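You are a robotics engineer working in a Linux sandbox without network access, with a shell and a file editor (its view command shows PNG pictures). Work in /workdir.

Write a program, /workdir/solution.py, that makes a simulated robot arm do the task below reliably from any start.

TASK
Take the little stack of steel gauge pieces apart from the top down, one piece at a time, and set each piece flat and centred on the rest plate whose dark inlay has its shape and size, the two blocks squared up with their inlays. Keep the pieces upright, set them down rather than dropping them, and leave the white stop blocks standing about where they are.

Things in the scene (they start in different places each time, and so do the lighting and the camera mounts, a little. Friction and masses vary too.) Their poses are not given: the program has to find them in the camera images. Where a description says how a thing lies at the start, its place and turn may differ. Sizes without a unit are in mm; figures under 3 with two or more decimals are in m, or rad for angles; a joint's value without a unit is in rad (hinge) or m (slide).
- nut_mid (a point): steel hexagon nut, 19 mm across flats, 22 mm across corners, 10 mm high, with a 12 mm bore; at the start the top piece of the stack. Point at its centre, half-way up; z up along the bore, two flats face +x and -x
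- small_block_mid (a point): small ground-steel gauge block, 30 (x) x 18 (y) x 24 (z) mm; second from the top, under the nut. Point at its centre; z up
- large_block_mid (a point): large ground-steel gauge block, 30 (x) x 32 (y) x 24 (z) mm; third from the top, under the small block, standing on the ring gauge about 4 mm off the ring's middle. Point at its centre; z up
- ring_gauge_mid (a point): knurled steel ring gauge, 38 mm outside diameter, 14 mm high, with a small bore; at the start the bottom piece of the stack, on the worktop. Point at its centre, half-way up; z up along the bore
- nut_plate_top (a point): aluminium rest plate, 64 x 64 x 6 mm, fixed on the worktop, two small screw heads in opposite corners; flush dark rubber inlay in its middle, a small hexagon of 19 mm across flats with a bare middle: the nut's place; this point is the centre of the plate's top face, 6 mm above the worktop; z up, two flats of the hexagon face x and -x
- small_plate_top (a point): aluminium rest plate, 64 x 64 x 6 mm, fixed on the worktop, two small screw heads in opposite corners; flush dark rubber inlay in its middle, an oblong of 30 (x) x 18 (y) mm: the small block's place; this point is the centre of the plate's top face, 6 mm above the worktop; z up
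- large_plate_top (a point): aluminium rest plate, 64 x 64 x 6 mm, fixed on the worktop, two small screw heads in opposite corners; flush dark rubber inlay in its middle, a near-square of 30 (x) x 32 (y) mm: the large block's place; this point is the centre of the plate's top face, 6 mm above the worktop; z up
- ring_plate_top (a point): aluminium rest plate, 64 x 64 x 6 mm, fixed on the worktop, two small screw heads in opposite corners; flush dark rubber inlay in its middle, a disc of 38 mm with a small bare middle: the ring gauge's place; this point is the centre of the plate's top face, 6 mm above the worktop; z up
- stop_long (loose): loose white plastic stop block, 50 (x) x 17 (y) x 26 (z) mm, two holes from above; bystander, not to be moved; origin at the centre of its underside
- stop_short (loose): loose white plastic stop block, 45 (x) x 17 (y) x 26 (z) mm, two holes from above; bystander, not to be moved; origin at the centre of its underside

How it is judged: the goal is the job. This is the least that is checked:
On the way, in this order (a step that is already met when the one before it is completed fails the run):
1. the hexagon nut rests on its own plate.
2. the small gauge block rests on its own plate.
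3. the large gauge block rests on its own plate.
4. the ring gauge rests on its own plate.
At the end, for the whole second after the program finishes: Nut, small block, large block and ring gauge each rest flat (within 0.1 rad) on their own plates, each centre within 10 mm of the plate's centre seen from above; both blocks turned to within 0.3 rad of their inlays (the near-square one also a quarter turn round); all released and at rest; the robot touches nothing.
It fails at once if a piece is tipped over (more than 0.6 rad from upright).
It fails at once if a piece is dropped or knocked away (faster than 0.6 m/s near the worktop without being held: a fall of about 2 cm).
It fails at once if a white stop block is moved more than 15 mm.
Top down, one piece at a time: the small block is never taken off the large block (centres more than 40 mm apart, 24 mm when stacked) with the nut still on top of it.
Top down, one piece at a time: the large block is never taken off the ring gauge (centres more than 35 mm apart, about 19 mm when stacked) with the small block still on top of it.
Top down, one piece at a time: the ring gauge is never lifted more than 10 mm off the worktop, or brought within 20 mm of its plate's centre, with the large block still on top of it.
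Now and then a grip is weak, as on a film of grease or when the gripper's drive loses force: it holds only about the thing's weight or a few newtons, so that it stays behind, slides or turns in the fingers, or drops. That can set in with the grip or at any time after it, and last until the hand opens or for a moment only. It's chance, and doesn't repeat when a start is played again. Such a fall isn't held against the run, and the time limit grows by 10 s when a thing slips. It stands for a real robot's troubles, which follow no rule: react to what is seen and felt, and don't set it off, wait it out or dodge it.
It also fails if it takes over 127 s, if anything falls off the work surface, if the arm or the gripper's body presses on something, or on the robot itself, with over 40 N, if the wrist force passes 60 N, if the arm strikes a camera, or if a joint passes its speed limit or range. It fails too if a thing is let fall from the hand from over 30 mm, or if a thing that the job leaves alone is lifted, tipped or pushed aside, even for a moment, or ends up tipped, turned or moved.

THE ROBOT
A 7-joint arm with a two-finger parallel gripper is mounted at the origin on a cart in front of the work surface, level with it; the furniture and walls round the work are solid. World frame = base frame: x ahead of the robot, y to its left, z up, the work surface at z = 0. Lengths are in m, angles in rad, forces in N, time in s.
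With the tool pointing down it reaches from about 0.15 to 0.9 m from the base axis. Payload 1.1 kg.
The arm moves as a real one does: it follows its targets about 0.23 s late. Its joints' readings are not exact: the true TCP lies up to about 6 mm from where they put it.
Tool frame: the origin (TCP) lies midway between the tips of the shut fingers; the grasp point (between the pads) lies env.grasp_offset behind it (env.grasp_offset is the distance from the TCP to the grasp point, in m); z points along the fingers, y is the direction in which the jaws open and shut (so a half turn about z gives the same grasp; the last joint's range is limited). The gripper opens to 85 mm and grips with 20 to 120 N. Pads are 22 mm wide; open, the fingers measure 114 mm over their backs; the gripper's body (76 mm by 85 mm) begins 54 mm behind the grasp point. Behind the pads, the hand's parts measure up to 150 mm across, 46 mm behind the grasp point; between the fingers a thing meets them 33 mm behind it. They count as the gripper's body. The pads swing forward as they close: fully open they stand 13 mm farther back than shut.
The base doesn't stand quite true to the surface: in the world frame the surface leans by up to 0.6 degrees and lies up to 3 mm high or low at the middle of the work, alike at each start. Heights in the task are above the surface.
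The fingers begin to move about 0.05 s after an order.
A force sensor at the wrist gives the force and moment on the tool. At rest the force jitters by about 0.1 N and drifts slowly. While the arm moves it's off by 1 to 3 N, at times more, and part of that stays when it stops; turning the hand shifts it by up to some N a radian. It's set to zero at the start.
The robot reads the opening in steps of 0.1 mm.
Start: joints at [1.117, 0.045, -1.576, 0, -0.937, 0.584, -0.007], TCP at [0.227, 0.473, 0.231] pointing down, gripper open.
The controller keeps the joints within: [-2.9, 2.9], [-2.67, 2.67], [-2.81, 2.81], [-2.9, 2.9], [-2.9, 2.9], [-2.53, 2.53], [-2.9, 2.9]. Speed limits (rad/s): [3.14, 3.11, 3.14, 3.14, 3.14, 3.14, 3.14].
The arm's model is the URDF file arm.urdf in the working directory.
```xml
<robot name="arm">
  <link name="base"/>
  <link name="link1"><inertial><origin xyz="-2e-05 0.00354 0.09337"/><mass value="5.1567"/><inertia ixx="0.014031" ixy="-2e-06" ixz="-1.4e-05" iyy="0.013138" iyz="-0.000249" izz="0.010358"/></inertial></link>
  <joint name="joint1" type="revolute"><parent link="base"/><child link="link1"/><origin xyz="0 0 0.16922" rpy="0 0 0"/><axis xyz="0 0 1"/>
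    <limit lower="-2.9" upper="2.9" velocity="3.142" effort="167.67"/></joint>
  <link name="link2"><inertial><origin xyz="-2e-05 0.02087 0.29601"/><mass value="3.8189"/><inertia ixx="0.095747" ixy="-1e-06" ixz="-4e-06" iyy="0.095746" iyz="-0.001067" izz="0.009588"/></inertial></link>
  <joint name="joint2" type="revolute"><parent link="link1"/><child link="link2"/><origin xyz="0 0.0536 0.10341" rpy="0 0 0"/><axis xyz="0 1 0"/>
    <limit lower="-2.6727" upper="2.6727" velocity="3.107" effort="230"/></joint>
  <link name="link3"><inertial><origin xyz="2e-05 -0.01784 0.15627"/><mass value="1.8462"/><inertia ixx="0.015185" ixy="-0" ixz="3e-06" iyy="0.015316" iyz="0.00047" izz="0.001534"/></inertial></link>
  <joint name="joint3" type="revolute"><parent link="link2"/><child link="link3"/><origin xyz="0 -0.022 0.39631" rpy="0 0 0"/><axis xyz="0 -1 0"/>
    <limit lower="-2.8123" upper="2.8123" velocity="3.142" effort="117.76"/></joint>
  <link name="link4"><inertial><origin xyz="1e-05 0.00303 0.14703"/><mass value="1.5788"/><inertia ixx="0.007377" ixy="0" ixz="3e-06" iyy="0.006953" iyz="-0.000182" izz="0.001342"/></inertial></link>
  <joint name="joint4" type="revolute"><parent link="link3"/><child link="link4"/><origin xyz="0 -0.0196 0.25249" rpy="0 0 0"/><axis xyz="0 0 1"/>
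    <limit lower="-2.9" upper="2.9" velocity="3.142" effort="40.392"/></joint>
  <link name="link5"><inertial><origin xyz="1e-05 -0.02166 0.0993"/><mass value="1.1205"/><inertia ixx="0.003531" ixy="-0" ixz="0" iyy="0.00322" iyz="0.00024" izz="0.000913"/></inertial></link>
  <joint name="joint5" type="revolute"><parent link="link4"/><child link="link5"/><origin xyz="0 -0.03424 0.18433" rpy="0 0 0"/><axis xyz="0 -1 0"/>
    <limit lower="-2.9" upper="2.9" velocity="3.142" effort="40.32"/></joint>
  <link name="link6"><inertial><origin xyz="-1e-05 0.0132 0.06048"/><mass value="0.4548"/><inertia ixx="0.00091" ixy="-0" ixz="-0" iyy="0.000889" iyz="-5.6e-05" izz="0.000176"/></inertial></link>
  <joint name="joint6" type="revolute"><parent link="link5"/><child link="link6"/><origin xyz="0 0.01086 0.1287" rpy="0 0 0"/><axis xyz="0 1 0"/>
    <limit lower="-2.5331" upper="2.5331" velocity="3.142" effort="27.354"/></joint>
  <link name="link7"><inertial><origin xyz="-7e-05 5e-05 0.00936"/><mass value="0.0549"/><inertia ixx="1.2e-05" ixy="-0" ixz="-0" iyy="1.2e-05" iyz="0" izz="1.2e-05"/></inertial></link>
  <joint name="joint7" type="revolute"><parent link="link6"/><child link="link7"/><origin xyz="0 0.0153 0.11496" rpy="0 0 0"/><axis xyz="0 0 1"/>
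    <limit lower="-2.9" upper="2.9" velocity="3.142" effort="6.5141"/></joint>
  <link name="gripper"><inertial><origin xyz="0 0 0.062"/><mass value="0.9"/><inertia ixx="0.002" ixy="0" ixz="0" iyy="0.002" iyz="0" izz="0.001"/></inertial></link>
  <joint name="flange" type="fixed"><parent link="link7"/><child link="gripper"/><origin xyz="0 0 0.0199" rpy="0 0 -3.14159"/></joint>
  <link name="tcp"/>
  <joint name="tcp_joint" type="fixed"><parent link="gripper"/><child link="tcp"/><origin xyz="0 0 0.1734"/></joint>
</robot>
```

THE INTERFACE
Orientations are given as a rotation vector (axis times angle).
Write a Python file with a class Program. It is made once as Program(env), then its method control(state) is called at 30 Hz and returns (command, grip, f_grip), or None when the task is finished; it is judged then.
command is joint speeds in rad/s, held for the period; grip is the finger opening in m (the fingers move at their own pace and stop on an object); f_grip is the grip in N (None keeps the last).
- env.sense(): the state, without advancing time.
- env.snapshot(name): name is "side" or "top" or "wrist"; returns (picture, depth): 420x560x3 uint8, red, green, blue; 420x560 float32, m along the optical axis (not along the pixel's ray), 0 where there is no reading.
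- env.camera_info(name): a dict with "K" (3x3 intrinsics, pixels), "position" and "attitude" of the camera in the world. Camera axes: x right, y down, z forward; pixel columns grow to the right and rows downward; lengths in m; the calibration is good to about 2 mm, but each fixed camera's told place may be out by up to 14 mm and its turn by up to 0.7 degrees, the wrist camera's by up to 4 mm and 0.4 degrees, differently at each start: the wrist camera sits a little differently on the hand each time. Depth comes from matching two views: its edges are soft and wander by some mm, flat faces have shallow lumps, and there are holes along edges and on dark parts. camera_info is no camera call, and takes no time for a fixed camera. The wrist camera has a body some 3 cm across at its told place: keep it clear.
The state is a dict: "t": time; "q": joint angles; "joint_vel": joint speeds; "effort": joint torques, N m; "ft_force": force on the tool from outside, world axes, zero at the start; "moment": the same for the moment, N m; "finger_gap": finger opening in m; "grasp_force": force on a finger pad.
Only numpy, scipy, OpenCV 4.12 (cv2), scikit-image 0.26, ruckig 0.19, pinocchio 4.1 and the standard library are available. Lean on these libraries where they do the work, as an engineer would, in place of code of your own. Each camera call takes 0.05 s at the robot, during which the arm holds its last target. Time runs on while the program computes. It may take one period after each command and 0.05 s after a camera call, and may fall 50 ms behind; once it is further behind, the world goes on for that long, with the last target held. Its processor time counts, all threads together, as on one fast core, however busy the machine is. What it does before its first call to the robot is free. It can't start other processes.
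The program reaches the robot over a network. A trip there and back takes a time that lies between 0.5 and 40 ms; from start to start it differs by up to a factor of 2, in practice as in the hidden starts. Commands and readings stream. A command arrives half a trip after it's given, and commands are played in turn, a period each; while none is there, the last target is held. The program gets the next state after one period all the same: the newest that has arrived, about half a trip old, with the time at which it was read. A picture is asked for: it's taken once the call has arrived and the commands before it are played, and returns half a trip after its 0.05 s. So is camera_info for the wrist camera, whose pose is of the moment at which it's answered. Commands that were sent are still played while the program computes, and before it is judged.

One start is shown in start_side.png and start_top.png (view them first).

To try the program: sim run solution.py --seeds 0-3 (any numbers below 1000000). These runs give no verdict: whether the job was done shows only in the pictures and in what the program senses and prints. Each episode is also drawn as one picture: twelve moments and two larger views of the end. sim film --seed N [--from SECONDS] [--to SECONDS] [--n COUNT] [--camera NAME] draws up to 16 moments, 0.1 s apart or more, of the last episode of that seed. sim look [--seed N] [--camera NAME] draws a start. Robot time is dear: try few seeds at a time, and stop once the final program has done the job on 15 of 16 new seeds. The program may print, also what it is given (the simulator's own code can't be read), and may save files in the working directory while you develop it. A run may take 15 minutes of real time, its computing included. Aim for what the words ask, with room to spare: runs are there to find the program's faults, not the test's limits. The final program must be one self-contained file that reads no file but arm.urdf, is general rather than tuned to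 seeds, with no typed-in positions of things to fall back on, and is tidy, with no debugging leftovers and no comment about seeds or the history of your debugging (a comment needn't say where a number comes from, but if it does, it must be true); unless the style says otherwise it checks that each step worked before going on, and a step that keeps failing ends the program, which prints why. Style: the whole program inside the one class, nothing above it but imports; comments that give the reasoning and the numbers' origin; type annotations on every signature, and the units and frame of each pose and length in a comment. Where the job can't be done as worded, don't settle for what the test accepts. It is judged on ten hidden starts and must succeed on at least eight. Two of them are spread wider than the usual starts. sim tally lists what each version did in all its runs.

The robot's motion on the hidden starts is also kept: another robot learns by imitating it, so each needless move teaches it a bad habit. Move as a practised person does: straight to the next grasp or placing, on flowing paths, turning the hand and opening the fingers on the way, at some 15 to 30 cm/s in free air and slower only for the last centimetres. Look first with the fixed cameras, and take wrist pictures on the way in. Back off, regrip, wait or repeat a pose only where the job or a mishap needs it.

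View /workdir/start_side.png

View /workdir/start_top.png

```bash
cd /workdir; ls -la; cat arm.urdf | head -5; sim --help; sim run --help; sim look --help; sim film --help; nproc; python -V
```

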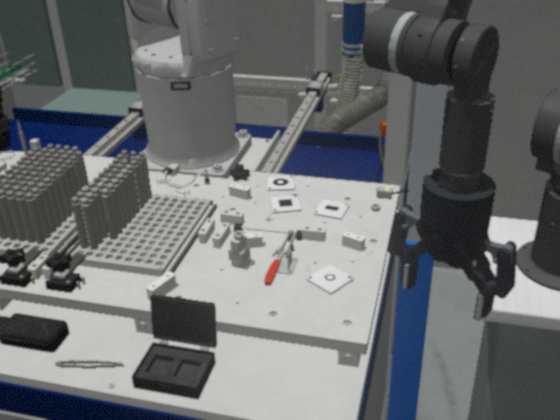

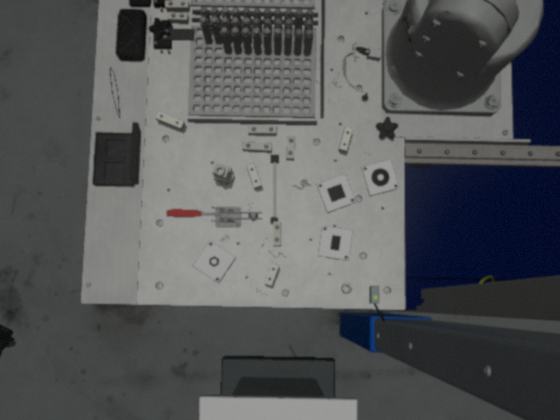

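```text
total 680
drwxr-xr-x  3 agent agent   4096 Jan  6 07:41 .
drwxr-xr-x 23 root  root    4096 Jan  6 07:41 ..
-rw-r--r--  1 agent agent   3468 Jan  1  1970 arm.urdf
drwxr-xr-x  2 agent agent   4096 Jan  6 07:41 pics
-rw-r--r--  1 agent agent 368430 Jan  1  1970 start_side.png
-rw-r--r--  1 agent agent 309453 Jan  1  1970 start_top.png
<robot name="arm">
  <link name="base"/>
  <link name="link1"><inertial><origin xyz="-2e-05 0.00354 0.09337"/><mass value="5.1567"/><inertia ixx="0.014031" ixy="-2e-06" ixz="-1.4e-05" iyy="0.013138" iyz="-0.000249" izz="0.010358"/></inertial></link>
  <joint name="joint1" type="revolute"><parent link="base"/><child link="link1"/><origin xyz="0 0 0.16922" rpy="0 0 0"/><axis xyz="0 0 1"/>
    <limit lower="-2.9" upper="2.9" velocity="3.142" effort="167.67"/></joint>
usage: sim [-h] {run,look,film,tally} ...

positional arguments:
  {run,look,film,tally}

options:
  -h, --help            show this help message and exit
usage: sim run [-h] [--seeds SEEDS] [--film] program

positional arguments:
  program

options:
  -h, --help     show this help message and exit
  --seeds SEEDS
  --film
usage: sim look [-h] [--seed SEED] [--camera CAMERA]

options:
  -h, --help       show this help message and exit
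  --seed SEED
  --camera CAMERA
usage: sim film [-h] [--seed SEED] [--from START] [--to STOP] [--n N]
                [--camera CAMERA]

options:
  -h, --help       show this help message and exit
  --seed SEED
  --from START
  --to STOP
  --n N
  --camera CAMERA
4
Python 3.13.15
```

```bash
cd /workdir; mkdir -p data; cat > probe.py <<'E'
import numpy as np, pickle, time, os
class Program:
    def __init__(s, env):
        s.env=env
        d={}
        for n in ("top","side","wrist"):
            d[n]=(env.snapshot(n),env.camera_info(n))
        d['state']=env.sense(); d['go']=env.grasp_offset
        print(d['state'],d['go'],[d[n][1] for n in ("top","side","wrist")], [a for a in dir(env) if a[0]!='_'])
        k=len(os.listdir('data'))
        pickle.dump(d,open(f'data/p{k}_{int(time.time()*1000)%100000}.pkl','wb'))
    def control(s,st): return None
E
sim run probe.py --seeds 0-1; ls data pics; sim tally
```

```bash
cd /workdir; sim look --seed 2 --camera top;  sim look --seed 3 ; sim look --seed 3 --camera wrist; python -c "import pinocchio, ruckig, cv2, matplotlib; print('ok')"
```

```text
seed 0: ran (1.46 s)
  peaks (forces smoothed over 0.04 s; joint_speed as a share of its limit): {'wrist_N': 0.02, 'joint_speed': 0.0}
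  printed:
    {'t': 0.1583, 'q': array([ 1.11650387e+00,  4.51990265e-02, -1.57654275e+00,  8.15666154e-05,
           -9.36936187e-01,  5.84403091e-01, -7.50191493e-03]), 'joint_vel': array([-6.06042212e-05, -1.26643485e-04, -2.97493317e-04,  4.38923194e-04,
            9.60370881e-04,  2.59621391e-04,  1.23171107e-03]), 'effort': array([-7.90557626e-02, -3.04117148e+01,  2.13341239e+01, -6.92173007e-01,
            1.55655248e+00, -3.62687666e-02, -1.09859112e-02]), 'ft_force': array([-0.1363132 ,  0.10318495, -0.17462254]), 'moment': array([-0.00920023,  0.00621251, -0.00726286]), 'grasp_force': 0.0, 'finger_gap': 0.08541} 0.0187 [{'K': array([[669.89281206,   0.        , 283.79979599],
           [  0.        , 669.89281206, 212.09055248],
           [  0.        ,   0.        ,   1.        ]]), 'position': array([0.36432639, 0.0218009 , 1.37577306]), 'attitude': array([-2.14452384,  2.15156414, -0.14632889])}, {'K': array([[652.67392108,   0.        , 282.73278305],
           [  0.        , 652.67392108, 210.40595557],
           [  0.        ,   0.        ,   1.        ]]), 'position': array([0.23721527, 1.10976242, 0.73701427]), 'attitude': array([-0.32075921,  2.60246196, -1.48580301])}, {'K': array([[417.32898141,   0.        , 279.8907693 ],
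           [  0.        , 417.32898141, 210.54640023],
           [  0.        ,   0.        ,   1.        ]]), 'position': array([0.25101937, 0.54227907, 0.37472768]), 'attitude': array([ 2.78852586, -0.63039615, -0.09112599])}] ['Unreachable', 'camera_info', 'grasp_offset', 'sense', 'snapshot']
seed 1: ran (1.46 s)
  peaks (forces smoothed over 0.04 s; joint_speed as a share of its limit): {'wrist_N': 0.02, 'joint_speed': 0.0}
  printed:
    {'t': 0.1583, 'q': array([ 1.11649857e+00,  4.52035911e-02, -1.57653763e+00,  7.88266117e-05,
           -9.36935014e-01,  5.84397701e-01, -7.49981336e-03]), 'joint_vel': array([ 0.00068625,  0.00036741,  0.00119255,  0.00121878, -0.00045101,
           -0.0002851 ,  0.00157909]), 'effort': array([-5.66514272e-02, -3.04233570e+01,  2.13616879e+01, -7.33650461e-01,
            1.50328217e+00,  3.46404060e-02, -2.37229998e-02]), 'ft_force': array([ 0.01745435,  0.16089932, -0.08272144]), 'moment': array([0.00486868, 0.00017612, 0.00726745]), 'grasp_force': 0.0, 'finger_gap': 0.08541} 0.0187 [{'K': array([[669.89281206,   0.        , 283.79979599],
           [  0.        , 669.89281206, 212.09055248],
           [  0.        ,   0.        ,   1.        ]]), 'position': array([0.35417152, 0.01417969, 1.36493693]), 'attitude': array([-2.13926324,  2.18078271, -0.11972031])}, {'K': array([[652.67392108,   0.        , 282.73278305],
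           [  0.        , 652.67392108, 210.40595557],
           [  0.        ,   0.        ,   1.        ]]), 'position': array([0.25510295, 1.11381212, 0.76113623]), 'attitude': array([-0.29999606,  2.6267027 , -1.47748844])}, {'K': array([[417.32898141,   0.        , 279.8907693 ],
           [  0.        , 417.32898141, 210.54640023],
           [  0.        ,   0.        ,   1.        ]]), 'position': array([0.25102518, 0.54227557, 0.374729  ]), 'attitude': array([ 2.78852586, -0.63039615, -0.09112599])}] ['Unreachable', 'camera_info', 'grasp_offset', 'sense', 'snapshot']
2 run
data:
p0_30619.pkl
p1_30623.pkl

pics:
version 1, probe.py: 2 runs, on seeds 0-1; peak wrist force 0 N, highest fall 0 mm, largest shift of a thing to be left alone 0 mm
The program as it stands hasn't run.
```

```text
picture: /workdir/pics/look_1.png
picture: /workdir/pics/look_2.png
picture: /workdir/pics/look_3.png
Traceback (most recent call last):
  File "<string>", line 1, in <module>
    import pinocchio, ruckig, cv2, matplotlib; print('ok')
    ^^^^^^^^^^^^^^^^^^^^^^^^^^^^^^^^^^^^^^^^^
ModuleNotFoundError: No module named 'matplotlib'
```

```bash
cd /workdir; for i in 4 5 6 7 8 9; do sim look --seed $i --camera top; done; python - <<'E'
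import pickle,cv2,glob,numpy as np
from scipy.spatial.transform import Rotation as R
for f in sorted(glob.glob('data/p*'))[:1]:
    d=pickle.load(open(f,'rb'))
    out=[]
    for n in ('top','side','wrist'):
        (im,dep),ci=d[n]
        K=ci['K'];v,u=np.mgrid[:420,:560]
        P=np.stack([(u-K[0,2])/K[0,0]*dep,(v-K[1,2])/K[0,0]*dep,dep],-1)@R.from_rotvec(ci['attitude']).as_matrix().T+ci['position']
        h=cv2.applyColorMap(np.clip((P[...,2]+.02)/.1*255,0,255).astype('uint8'),cv2.COLORMAP_TURBO);h[dep==0]=0
        out.append(np.hstack([im[...,::-1],h]))
    cv2.imwrite('pics/a.png',np.vstack(out))
print(cv2.imread('pics/look_1.png').shape)
E
```

View /workdir/pics/a.png

View /workdir/pics/look_2.png

```text
picture: /workdir/pics/look_4.png
picture: /workdir/pics/look_5.png
picture: /workdir/pics/look_6.png
picture: /workdir/pics/look_7.png
picture: /workdir/pics/look_8.png
picture: /workdir/pics/look_9.png
(420, 560, 3)
```

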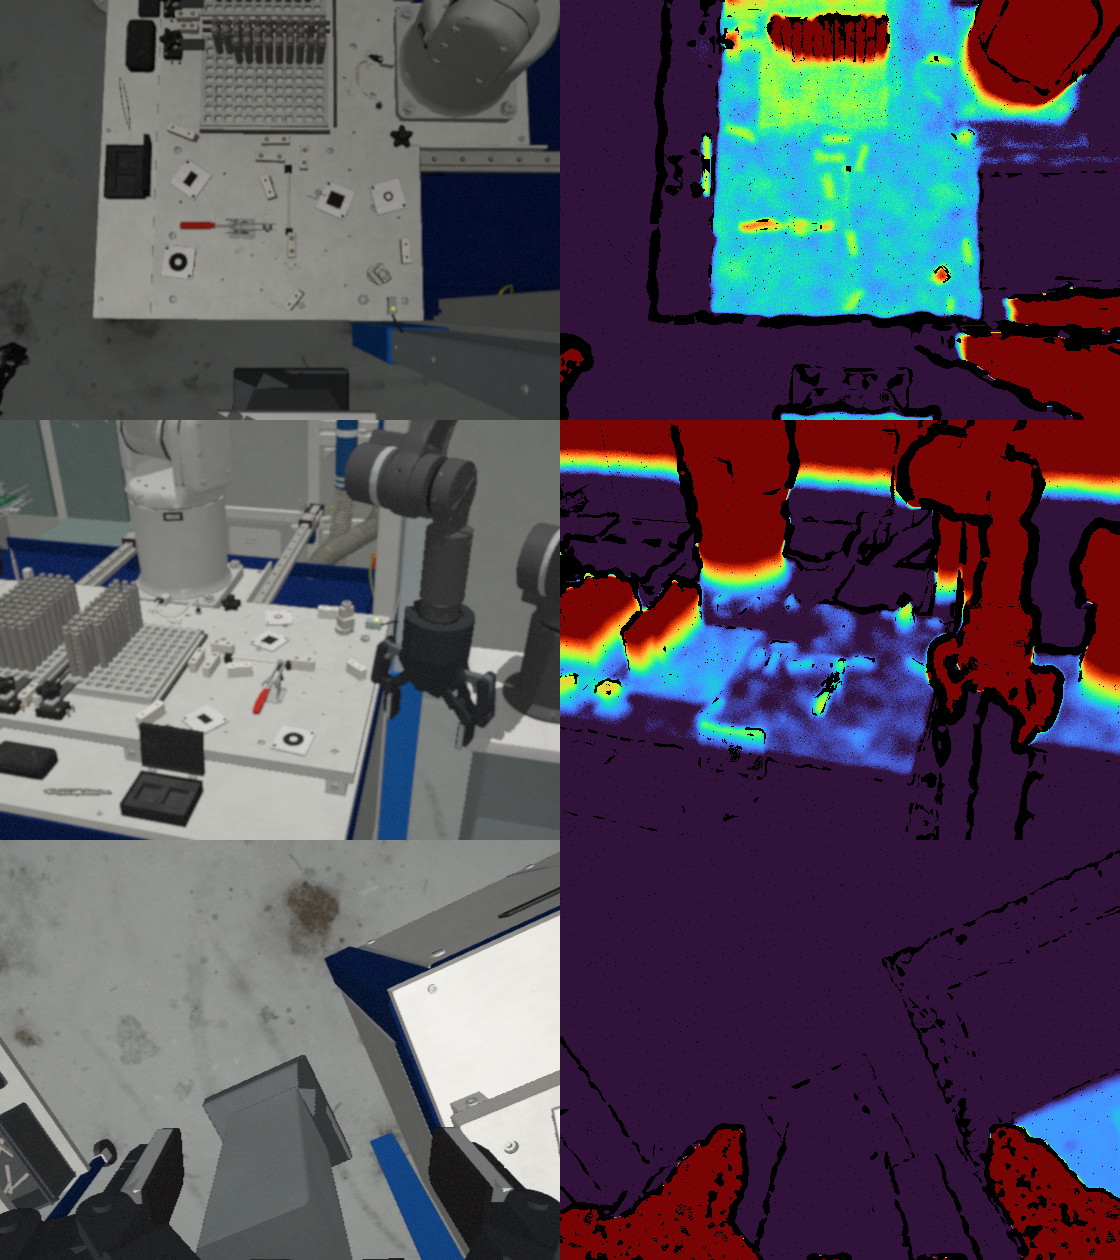

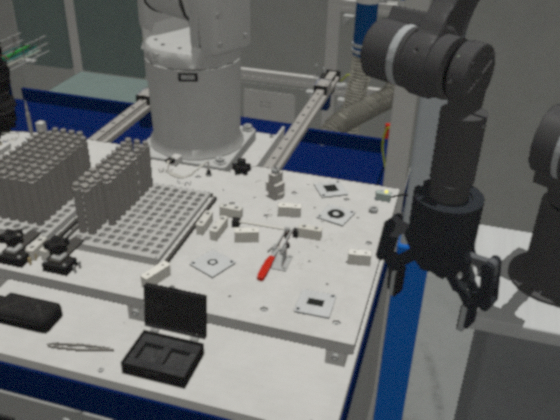

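```bash
cd /workdir; python - <<'E'
import cv2,numpy as np
ims=[cv2.resize(cv2.imread(f'pics/look_{i}.png')[90:340,110:450],None,fx=2,fy=2,interpolation=cv2.INTER_CUBIC) for i in (4,5,6,7,8,9)]
cv2.imwrite('pics/a.png',np.vstack([np.hstack(ims[i:i+2]) for i in (0,2,4)]))
E
```

View /workdir/pics/a.png

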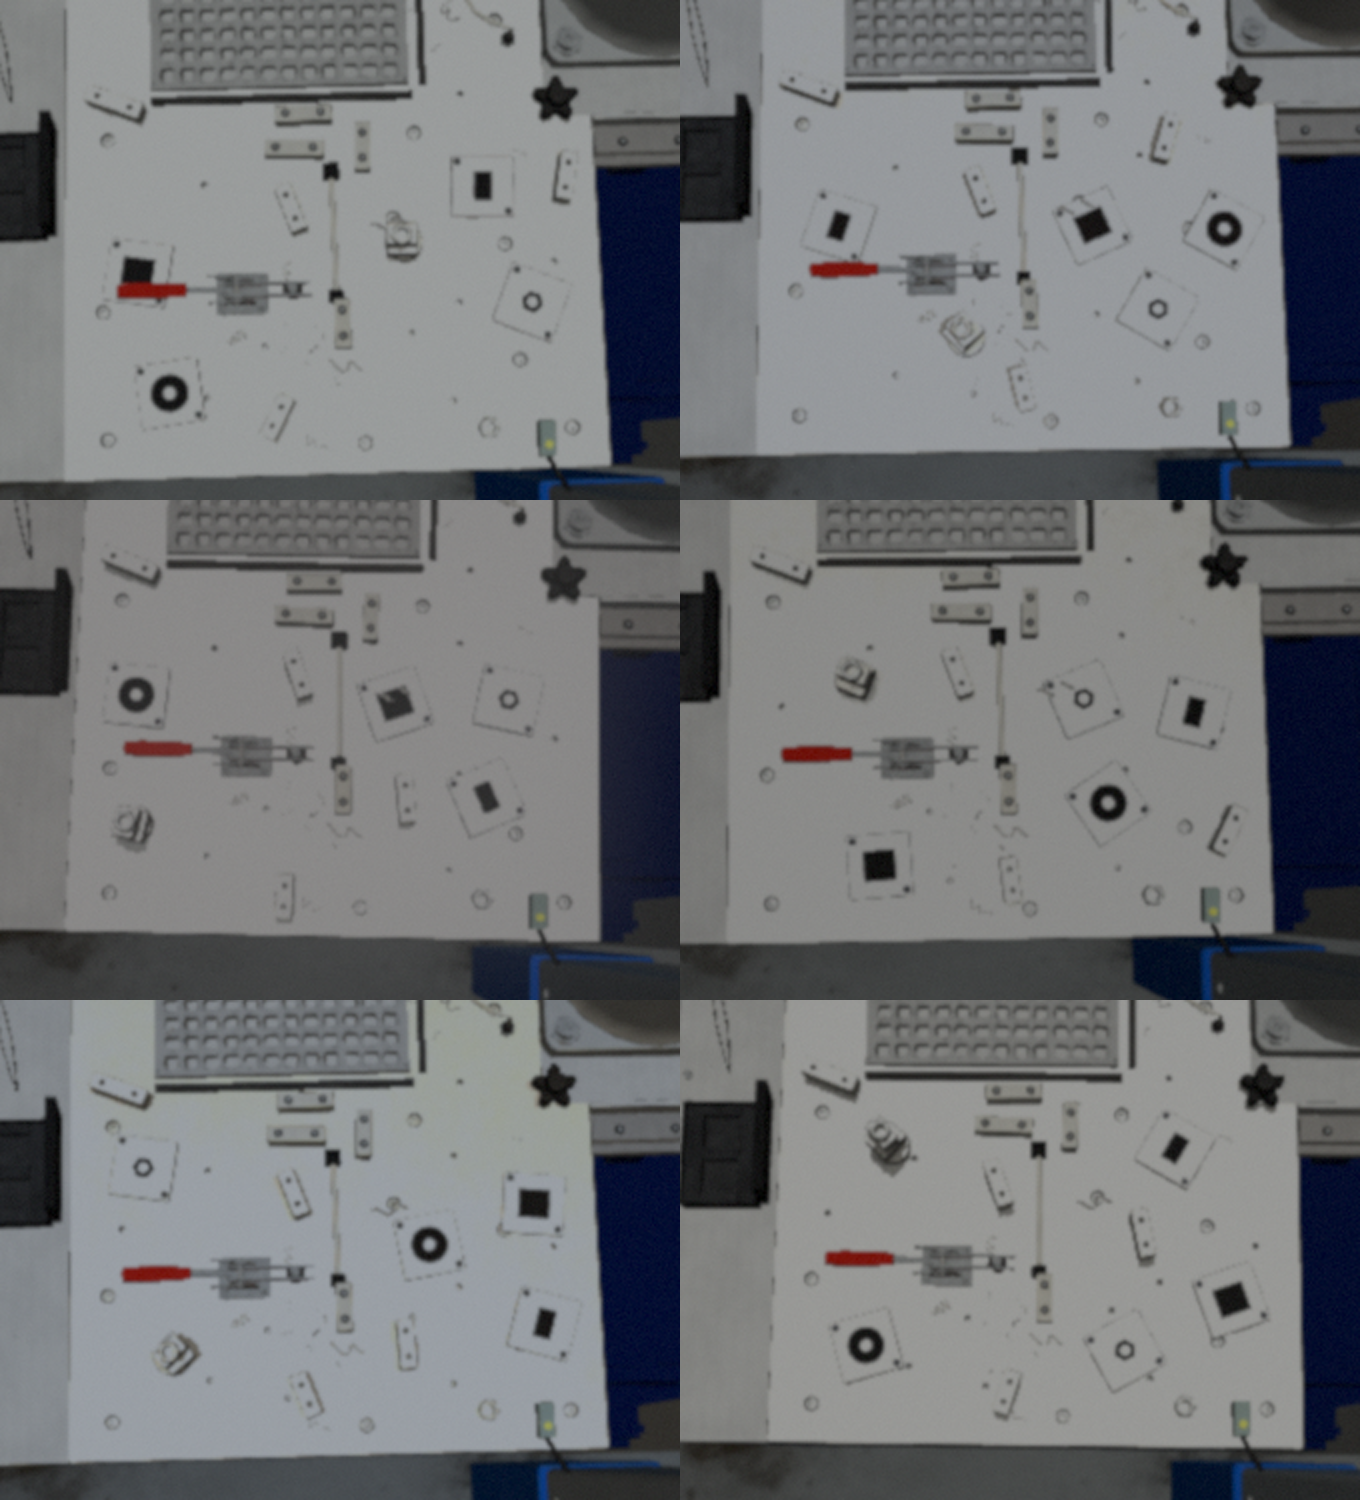

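```bash
cd /workdir; cat > dev.py <<'E'
import pickle,cv2,glob,numpy as np, pinocchio as pin
from scipy.spatial.transform import Rotation as R
np.set_printoptions(precision=4,suppress=True,linewidth=160)
m=pin.buildModelFromUrdf('arm.urdf');md=m.createData();fid=m.getFrameId('tcp')
def fk(q):
    pin.framesForwardKinematics(m,md,np.array(q,float));return md.oMf[fid].homogeneous.copy()
def T(ci):
    t=np.eye(4);t[:3,:3]=R.from_rotvec(ci['attitude']).as_matrix();t[:3,3]=ci['position'];return t
def cloud(dep,K,t):
    v,u=np.mgrid[:420,:560]
    return np.stack([(u-K[0,2])/K[0,0]*dep,(v-K[1,2])/K[0,0]*dep,dep],-1)@t[:3,:3].T+t[:3,3]
def col(z,lo,hi,bad=None):
    h=cv2.applyColorMap(np.clip((z-lo)/(hi-lo)*255,0,255).astype('uint8'),cv2.COLORMAP_TURBO)
    if bad is not None: h[bad]=0
    return h
E
python - <<'E'
from dev import *
for f in sorted(glob.glob('data/p*')):
    d=pickle.load(open(f,'rb'))
    t=fk(d['state']['q']);print(t); print(np.linalg.inv(t)@T(d['wrist'][1]))
    (im,dep),ci=d['top']
    P=cloud(dep,ci['K'],T(ci))
    for uv in [(160,130),(160,310),(420,310),(420,150),(190,225),(205,225),(240,227),(380,273),(270,130),(290,245)]: print(uv,P[uv[1],uv[0]])
E
```

```text
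[[ 0.4321  0.9018 -0.0007  0.2266]
 [ 0.9018 -0.4321 -0.0013  0.4731]
 [-0.0015 -0.0001 -1.      0.2306]
 [ 0.      0.      0.      1.    ]]
[[ 0.0022 -0.9591 -0.2829  0.0727]
 [ 1.      0.002   0.001  -0.0079]
 [-0.0004 -0.2829  0.9591 -0.1443]
 [ 0.      0.      0.      1.    ]]
(160, 130) [0.7324 0.2861 0.001 ]
(160, 310) [0.3566 0.2766 0.0069]
(420, 310) [ 0.3549 -0.2525 -0.0102]
(420, 150) [ 0.6873 -0.2608  0.0002]
(190, 225) [0.5237 0.2117 0.0555]
(205, 225) [0.5246 0.1829 0.0474]
(240, 227) [0.5209 0.1133 0.0423]
(380, 273) [ 0.4271 -0.1619  0.065 ]
(270, 130) [0.7289 0.0539 0.0107]
(290, 245) [0.4858 0.0131 0.0275]
[[ 0.4321  0.9018 -0.0007  0.2266]
 [ 0.9018 -0.4321 -0.0013  0.4731]
 [-0.0015 -0.0001 -1.      0.2306]
 [ 0.      0.      0.      1.    ]]
[[ 0.0022 -0.9591 -0.2829  0.0727]
 [ 1.      0.002   0.001  -0.0079]
 [-0.0004 -0.2829  0.9591 -0.1443]
 [ 0.      0.      0.      1.    ]]
(160, 130) [ 0.69    0.2738 -0.0038]
(160, 310) [0.3542 0.0142 1.3649]
(420, 310) [ 0.3035 -0.2779 -0.1325]
(420, 150) [ 0.645  -0.2749 -0.0441]
(190, 225) [ 0.4894  0.2116 -0.0028]
(205, 225) [ 0.4889  0.181  -0.0046]
(240, 227) [ 0.4832  0.1089 -0.002 ]
(380, 273) [ 0.384  -0.1752 -0.0076]
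(270, 130) [0.6822 0.0438 0.0091]
(290, 245) [ 0.4445  0.0072 -0.0053]
```

```bash
cd /workdir; python - <<'E'
from dev import *
outs=[]
for f in sorted(glob.glob('data/p*')):
    d=pickle.load(open(f,'rb'))
    row=[]
    for n in ('top','side'):
        (im,dep),ci=d[n]
        P=cloud(dep,ci['K'],T(ci))[dep>0]
        H=np.full((300,300),-1.)
        i=((1.1-P[:,0])/.004).astype(int);j=((.6-P[:,1])/.004).astype(int)
        ok=(i>=0)&(i<300)&(j>=0)&(j<300)
        np.maximum.at(H,(i[ok],j[ok]),P[ok,2])
        o=cv2.resize(col(H,-.1,.6,H==-1),None,fx=2,fy=2,interpolation=0)
        for k in range(0,600,50): o[k,::4]=255;o[::4,k]=255
        row.append(o)
    outs.append(np.hstack(row))
cv2.imwrite('pics/a.png',np.vstack(outs))
E
```

View /workdir/pics/a.png

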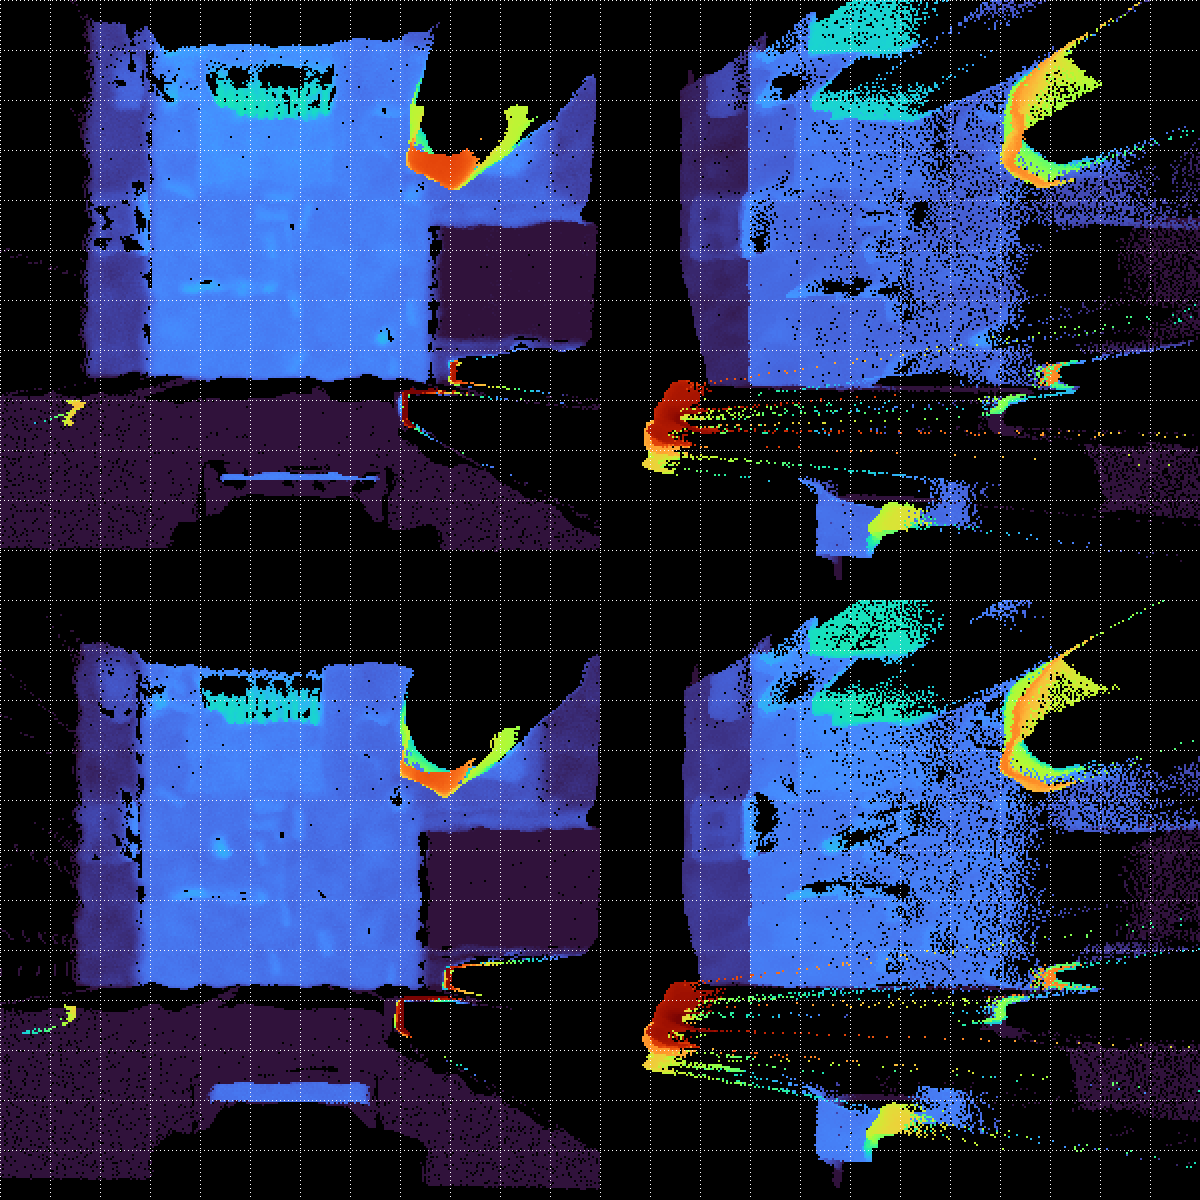

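```bash
cd /workdir; rm -rf data/*; sed -i "s/print(d\['state'\].*/print(d['top'][1]['position'])/; s/k=len(os.listdir('data'))/k=int(d['top'][1]['position'][0]*1e5)/; s/_{int(time.time()\*1000)%100000}//" probe.py; sim run probe.py --seeds 0-15 | grep -A0 '\[' ; ls data
```

```text
    [0.36432639 0.0218009  1.37577306]
--
    [0.35417152 0.01417969 1.36493693]
--
    [0.34758524 0.00265662 1.40271429]
--
    [0.36188154 0.00275958 1.39589521]
--
    [0.35797863 0.0112565  1.35801172]
--
    [0.33502135 0.00984354 1.39044267]
--
    [ 0.33928629 -0.00691315  1.39697237]
--
    [0.35347616 0.01888279 1.36375326]
--
    [0.33371524 0.01248125 1.39016808]
--
    [0.33769536 0.00950793 1.39276769]
--
    [3.48261739e-01 1.31904502e-03 1.39689446e+00]
--
    [0.33149406 0.00831436 1.36619379]
--
    [0.33541211 0.00307405 1.39515933]
--
    [ 3.58621533e-01 -1.32419892e-03  1.37799373e+00]
--
    [0.33351387 0.01277693 1.36711992]
--
    [ 0.34284404 -0.0066444   1.36809318]
p33149.pkl
p33351.pkl
p33371.pkl
p33502.pkl
p33541.pkl
p33769.pkl
p33928.pkl
p34284.pkl
p34758.pkl
p34826.pkl
p35347.pkl
p35417.pkl
p35797.pkl
p35862.pkl
p36188.pkl
p36432.pkl
```

```bash
cd /workdir; i=0; for k in 36432 35417 34758 36188 35797 33502 33928 35347 33371 33769 34826 33149 33541 35862 33351 34284; do mv data/p$k.pkl data/s$(printf %02d $i).pkl; i=$((i+1)); done; python - <<'E'
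from dev import *
outs=[];o2=[]
for f in sorted(glob.glob('data/s*')):
    d=pickle.load(open(f,'rb'))
    (im,dep),ci=d['top'];t=T(ci);K=ci['K']
    x,y=np.meshgrid(np.arange(.82,.26,-.0015),np.arange(.33,-.33,-.0015),indexing='ij')
    p=(np.stack([x,y,0*x],-1)-t[:3,3])@t[:3,:3]
    u=(p[...,0]/p[...,2]*K[0,0]+K[0,2]).astype('f');v=(p[...,1]/p[...,2]*K[0,0]+K[1,2]).astype('f')
    outs.append(cv2.remap(im[...,::-1],u,v,cv2.INTER_CUBIC))
    P=cloud(dep,K,t)
    o2.append(cv2.remap(col(P[...,2],-.02,.08,dep==0),u,v,0))
    Q=P[(dep>0)&(P[...,2]>.2)&(P[...,2]<.8)&(P[...,0]<.33)&(P[...,1]<0)&(P[...,1]>-.26)]
    print(f,np.percentile(Q[:,0],[2,98]),np.percentile(Q[:,1],98))
cv2.imwrite('pics/a.png',np.vstack([np.hstack(outs[i:i+4]) for i in range(0,16,4)]))
cv2.imwrite('pics/b.png',np.vstack([np.hstack(o2[i:i+4]) for i in range(0,16,4)]))
E
```

View /workdir/pics/a.png

View /workdir/pics/b.png

```text
data/s00.pkl [0.2564 0.3182] -0.20651048848077705
data/s01.pkl [0.2405 0.3045] -0.19356897449509813
data/s02.pkl [0.2568 0.3196] -0.2061605469679385
data/s03.pkl [0.2529 0.3139] -0.21648802835338354
data/s04.pkl [0.2405 0.3033] -0.20026005120201684
data/s05.pkl [0.2443 0.3092] -0.2052118482177531
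data/s06.pkl [0.2467 0.3111] -0.21108669261613552
data/s07.pkl [0.2484 0.3129] -0.21086792992725076
data/s08.pkl [0.2458 0.309 ] -0.21372347887999885
data/s09.pkl [0.2597 0.3217] -0.20063292221016832
data/s10.pkl [0.2464 0.3123] -0.20920290425662597
data/s11.pkl [0.2374 0.2996] -0.2101451432840227
data/s12.pkl [0.2452 0.3076] -0.20104288655298427
data/s13.pkl [0.2556 0.3196] -0.19893517960624077
data/s14.pkl [0.2478 0.3117] -0.19429633256995277
data/s15.pkl [0.251  0.3153] -0.20380146754603448
```

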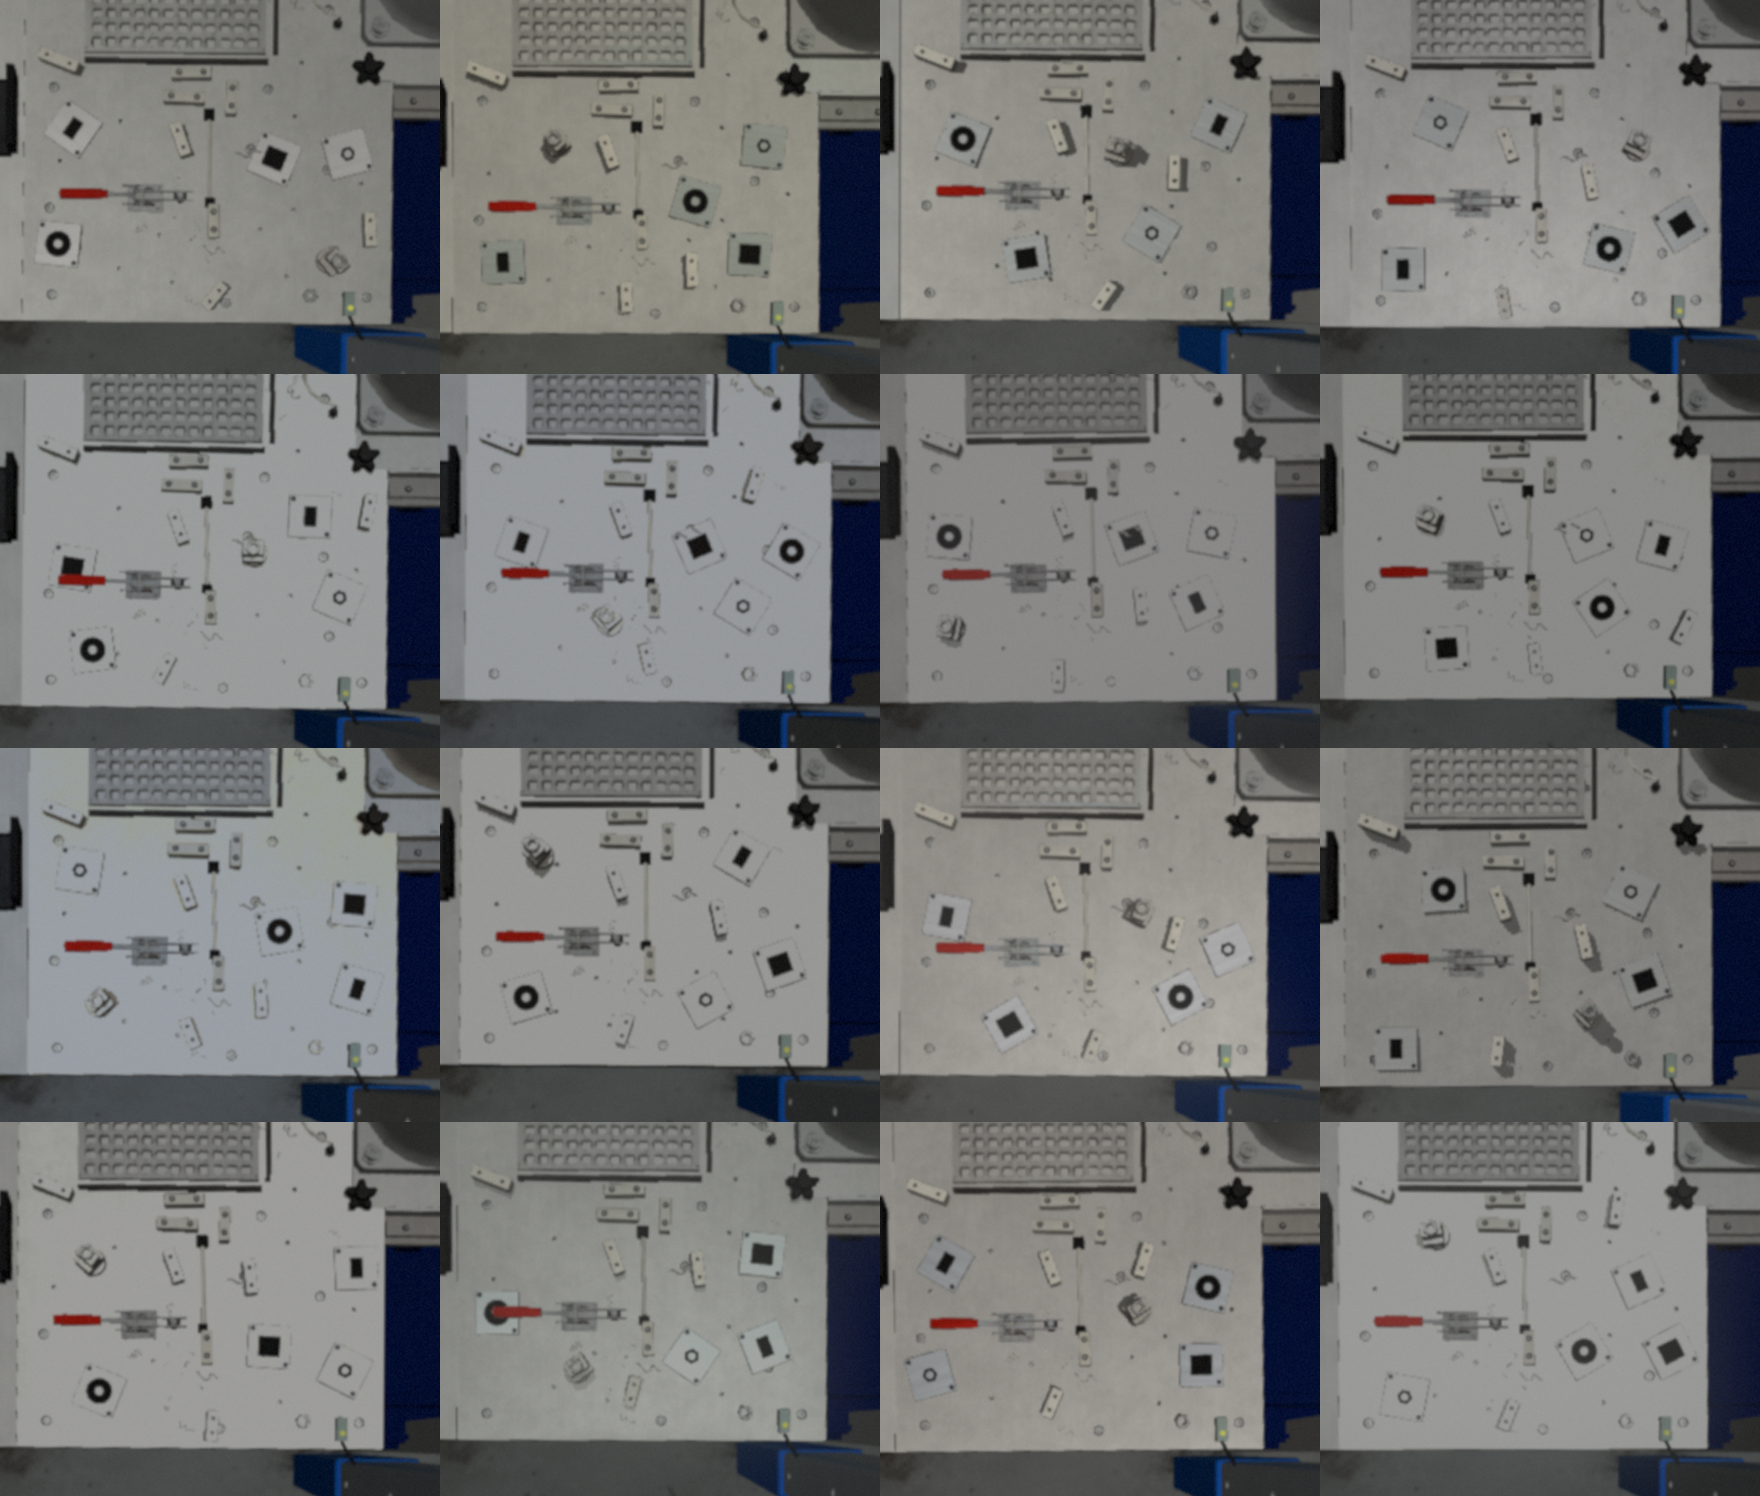

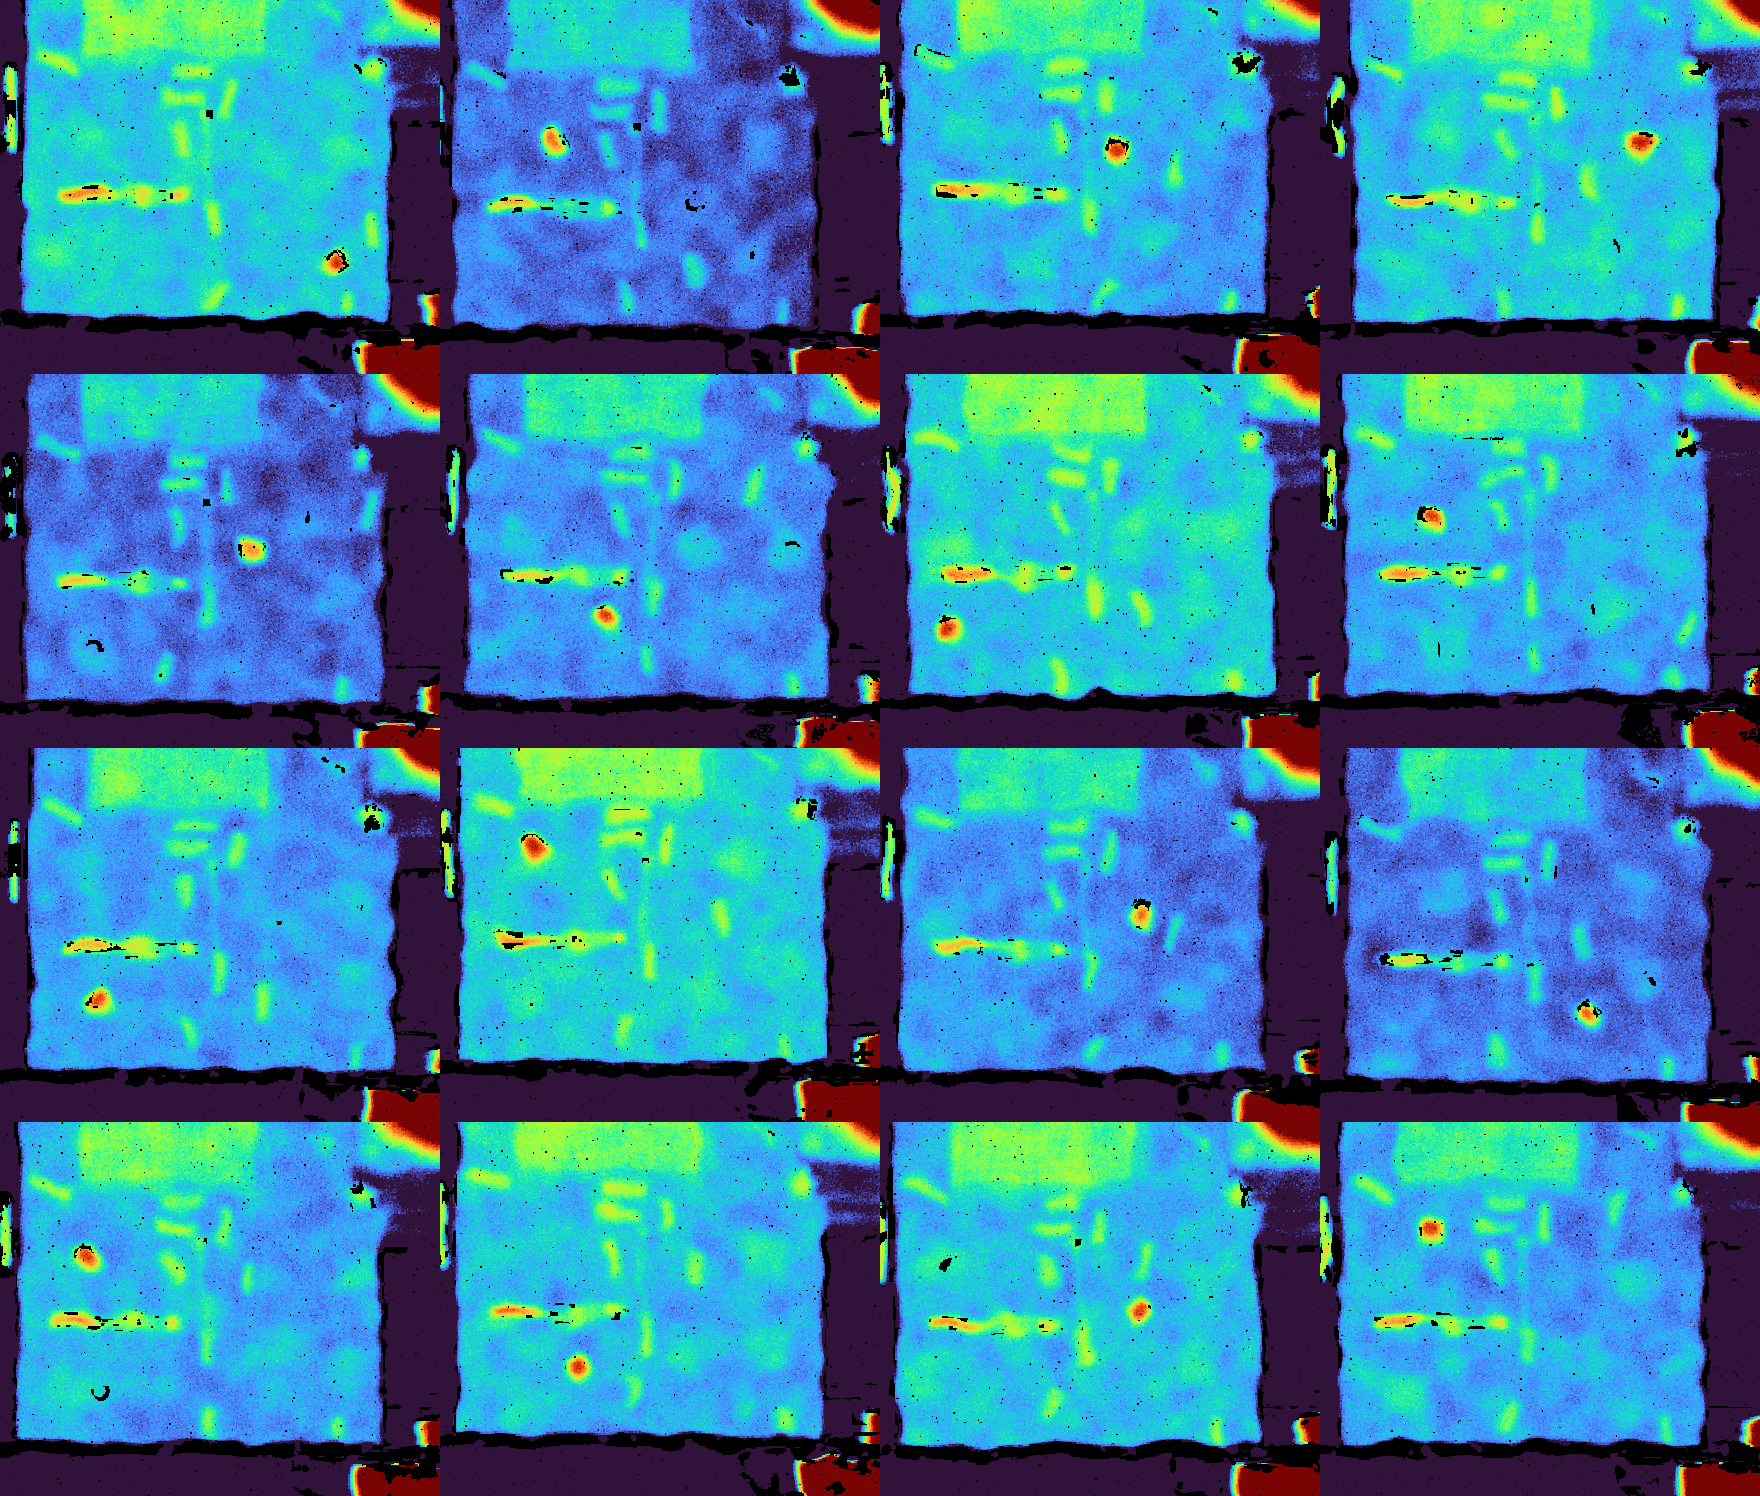

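```bash
cd /workdir; cat > probe2.py <<'E'
import numpy as np, pickle, time, os, cv2, pinocchio as pin
from scipy.spatial.transform import Rotation as R
class Program:
    def __init__(s, env):
        s.env=env; s.m=pin.buildModelFromUrdf('arm.urdf');s.d=s.m.createData();s.f=s.m.getFrameId('tcp')
        s.log=[];s.pics=[];s.g=s.run();s.grip=.085
    def fk(s,q):
        pin.framesForwardKinematics(s.m,s.d,q);return s.d.oMf[s.f].homogeneous.copy()
    def ik(s,p,q):
        Rg=R.from_euler('z',p[3]).as_matrix()@np.diag([1,-1,-1.]);q=q.copy()
        for _ in range(4):
            t=s.fk(q);e=np.r_[p[:3]-t[:3,3],pin.log3(Rg@t[:3,:3].T),.584-q[5]]
            J=np.vstack([pin.computeFrameJacobian(s.m,s.d,q,s.f,pin.LOCAL_WORLD_ALIGNED),np.eye(7)[5]])
            q+=np.linalg.solve(J,e)
        return q
    def step(s,p):
        q=s.ik(p,s.q);v=(q-s.q)*30;s.q=q;s.p=p.copy();return v,s.grip,40
    def move(s,g,T,wait=.5,snap=0):
        a=s.p.copy();g=np.array(g,float);n=int(T*30)
        for i in range(1,n+1):
            u=i/n;yield s.step(a+(g-a)*u**3*(10-15*u+6*u*u))
            if snap and i%snap==0:s.snap('mv')
        for i in range(int(wait*30)): yield s.step(g)
    def snap(s,tag):
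        t0=s.env.sense()['t'];im=s.env.snapshot('wrist');st=s.env.sense();ci=s.env.camera_info('wrist')
        s.pics.append((tag,im,ci,t0,st,s.env.sense()))
    def run(s):
        s.q=s.st['q'].copy();t=s.fk(s.q);s.p=np.r_[t[:3,3],np.arctan2(t[1,0],t[0,0])]
        (im,dep),ci=s.env.snapshot('top'),s.env.camera_info('top');K=ci['K'];v,u=np.mgrid[:420,:560]
        P=np.stack([(u-K[0,2])/K[0,0]*dep,(v-K[1,2])/K[0,0]*dep,dep],-1)@R.from_rotvec(ci['attitude']).as_matrix().T+ci['position']
        ok=(dep>0)&(P[...,0]>.37)&(P[...,0]<.72)&(P[...,1]>-.22)&(P[...,1]<.27)
        z=cv2.blur(np.where(ok,P[...,2],0).astype('f'),(11,11));z[~ok]=0
        c=P.reshape(-1,3)[z.argmax()];print(c)
        yield from s.move([.5,.22,.18,.4],1.8,snap=15);s.snap('clamp')
        for z in (.18,.13,.10):
            yield from s.move([c[0],c[1],z,0],1.2 if z==.18 else .6);s.snap('stack')
        for g in (.05,.03,0):
            s.grip=g;yield from s.move(s.p,.3);s.snap('grip')
        yield from s.move([.45,.2,.10,0],1);s.snap('clamp')
        yield from s.move([.53,.26,.10,1.57],1);s.snap('clamp')
        yield from s.move([.60,.2,.10,0],1);s.snap('clamp')
        pickle.dump((s.log,s.pics),open(f'data/w{int(ci["position"][0]*1e5)}.pkl','wb'))
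    def control(s,st):
        s.st=st;c=next(s.g,None)
        s.log.append((st,s.q.copy(),s.grip))
        return c
E
sim run probe2.py --seeds 13; ls data pics
```

```text
seed 13: ran (15.17 s)
  peaks (forces smoothed over 0.04 s; joint_speed as a share of its limit): {'wrist_N': 0.78, 'joint_speed': 0.77}
  printed:
    [0.44900649 0.11646156 0.06476584]
seed 13 drawn, picture: /workdir/pics/film_19_13.png
1 run
data:
s00.pkl
s01.pkl
s02.pkl
s03.pkl
s04.pkl
s05.pkl
s06.pkl
s07.pkl
s08.pkl
s09.pkl
s10.pkl
s11.pkl
s12.pkl
s13.pkl
s14.pkl
s15.pkl
w35862.pkl

pics:
a.png
b.png
film_19_13.png
look_1.png
look_2.png
look_3.png
look_4.png
look_5.png
look_6.png
look_7.png
look_8.png
look_9.png
```

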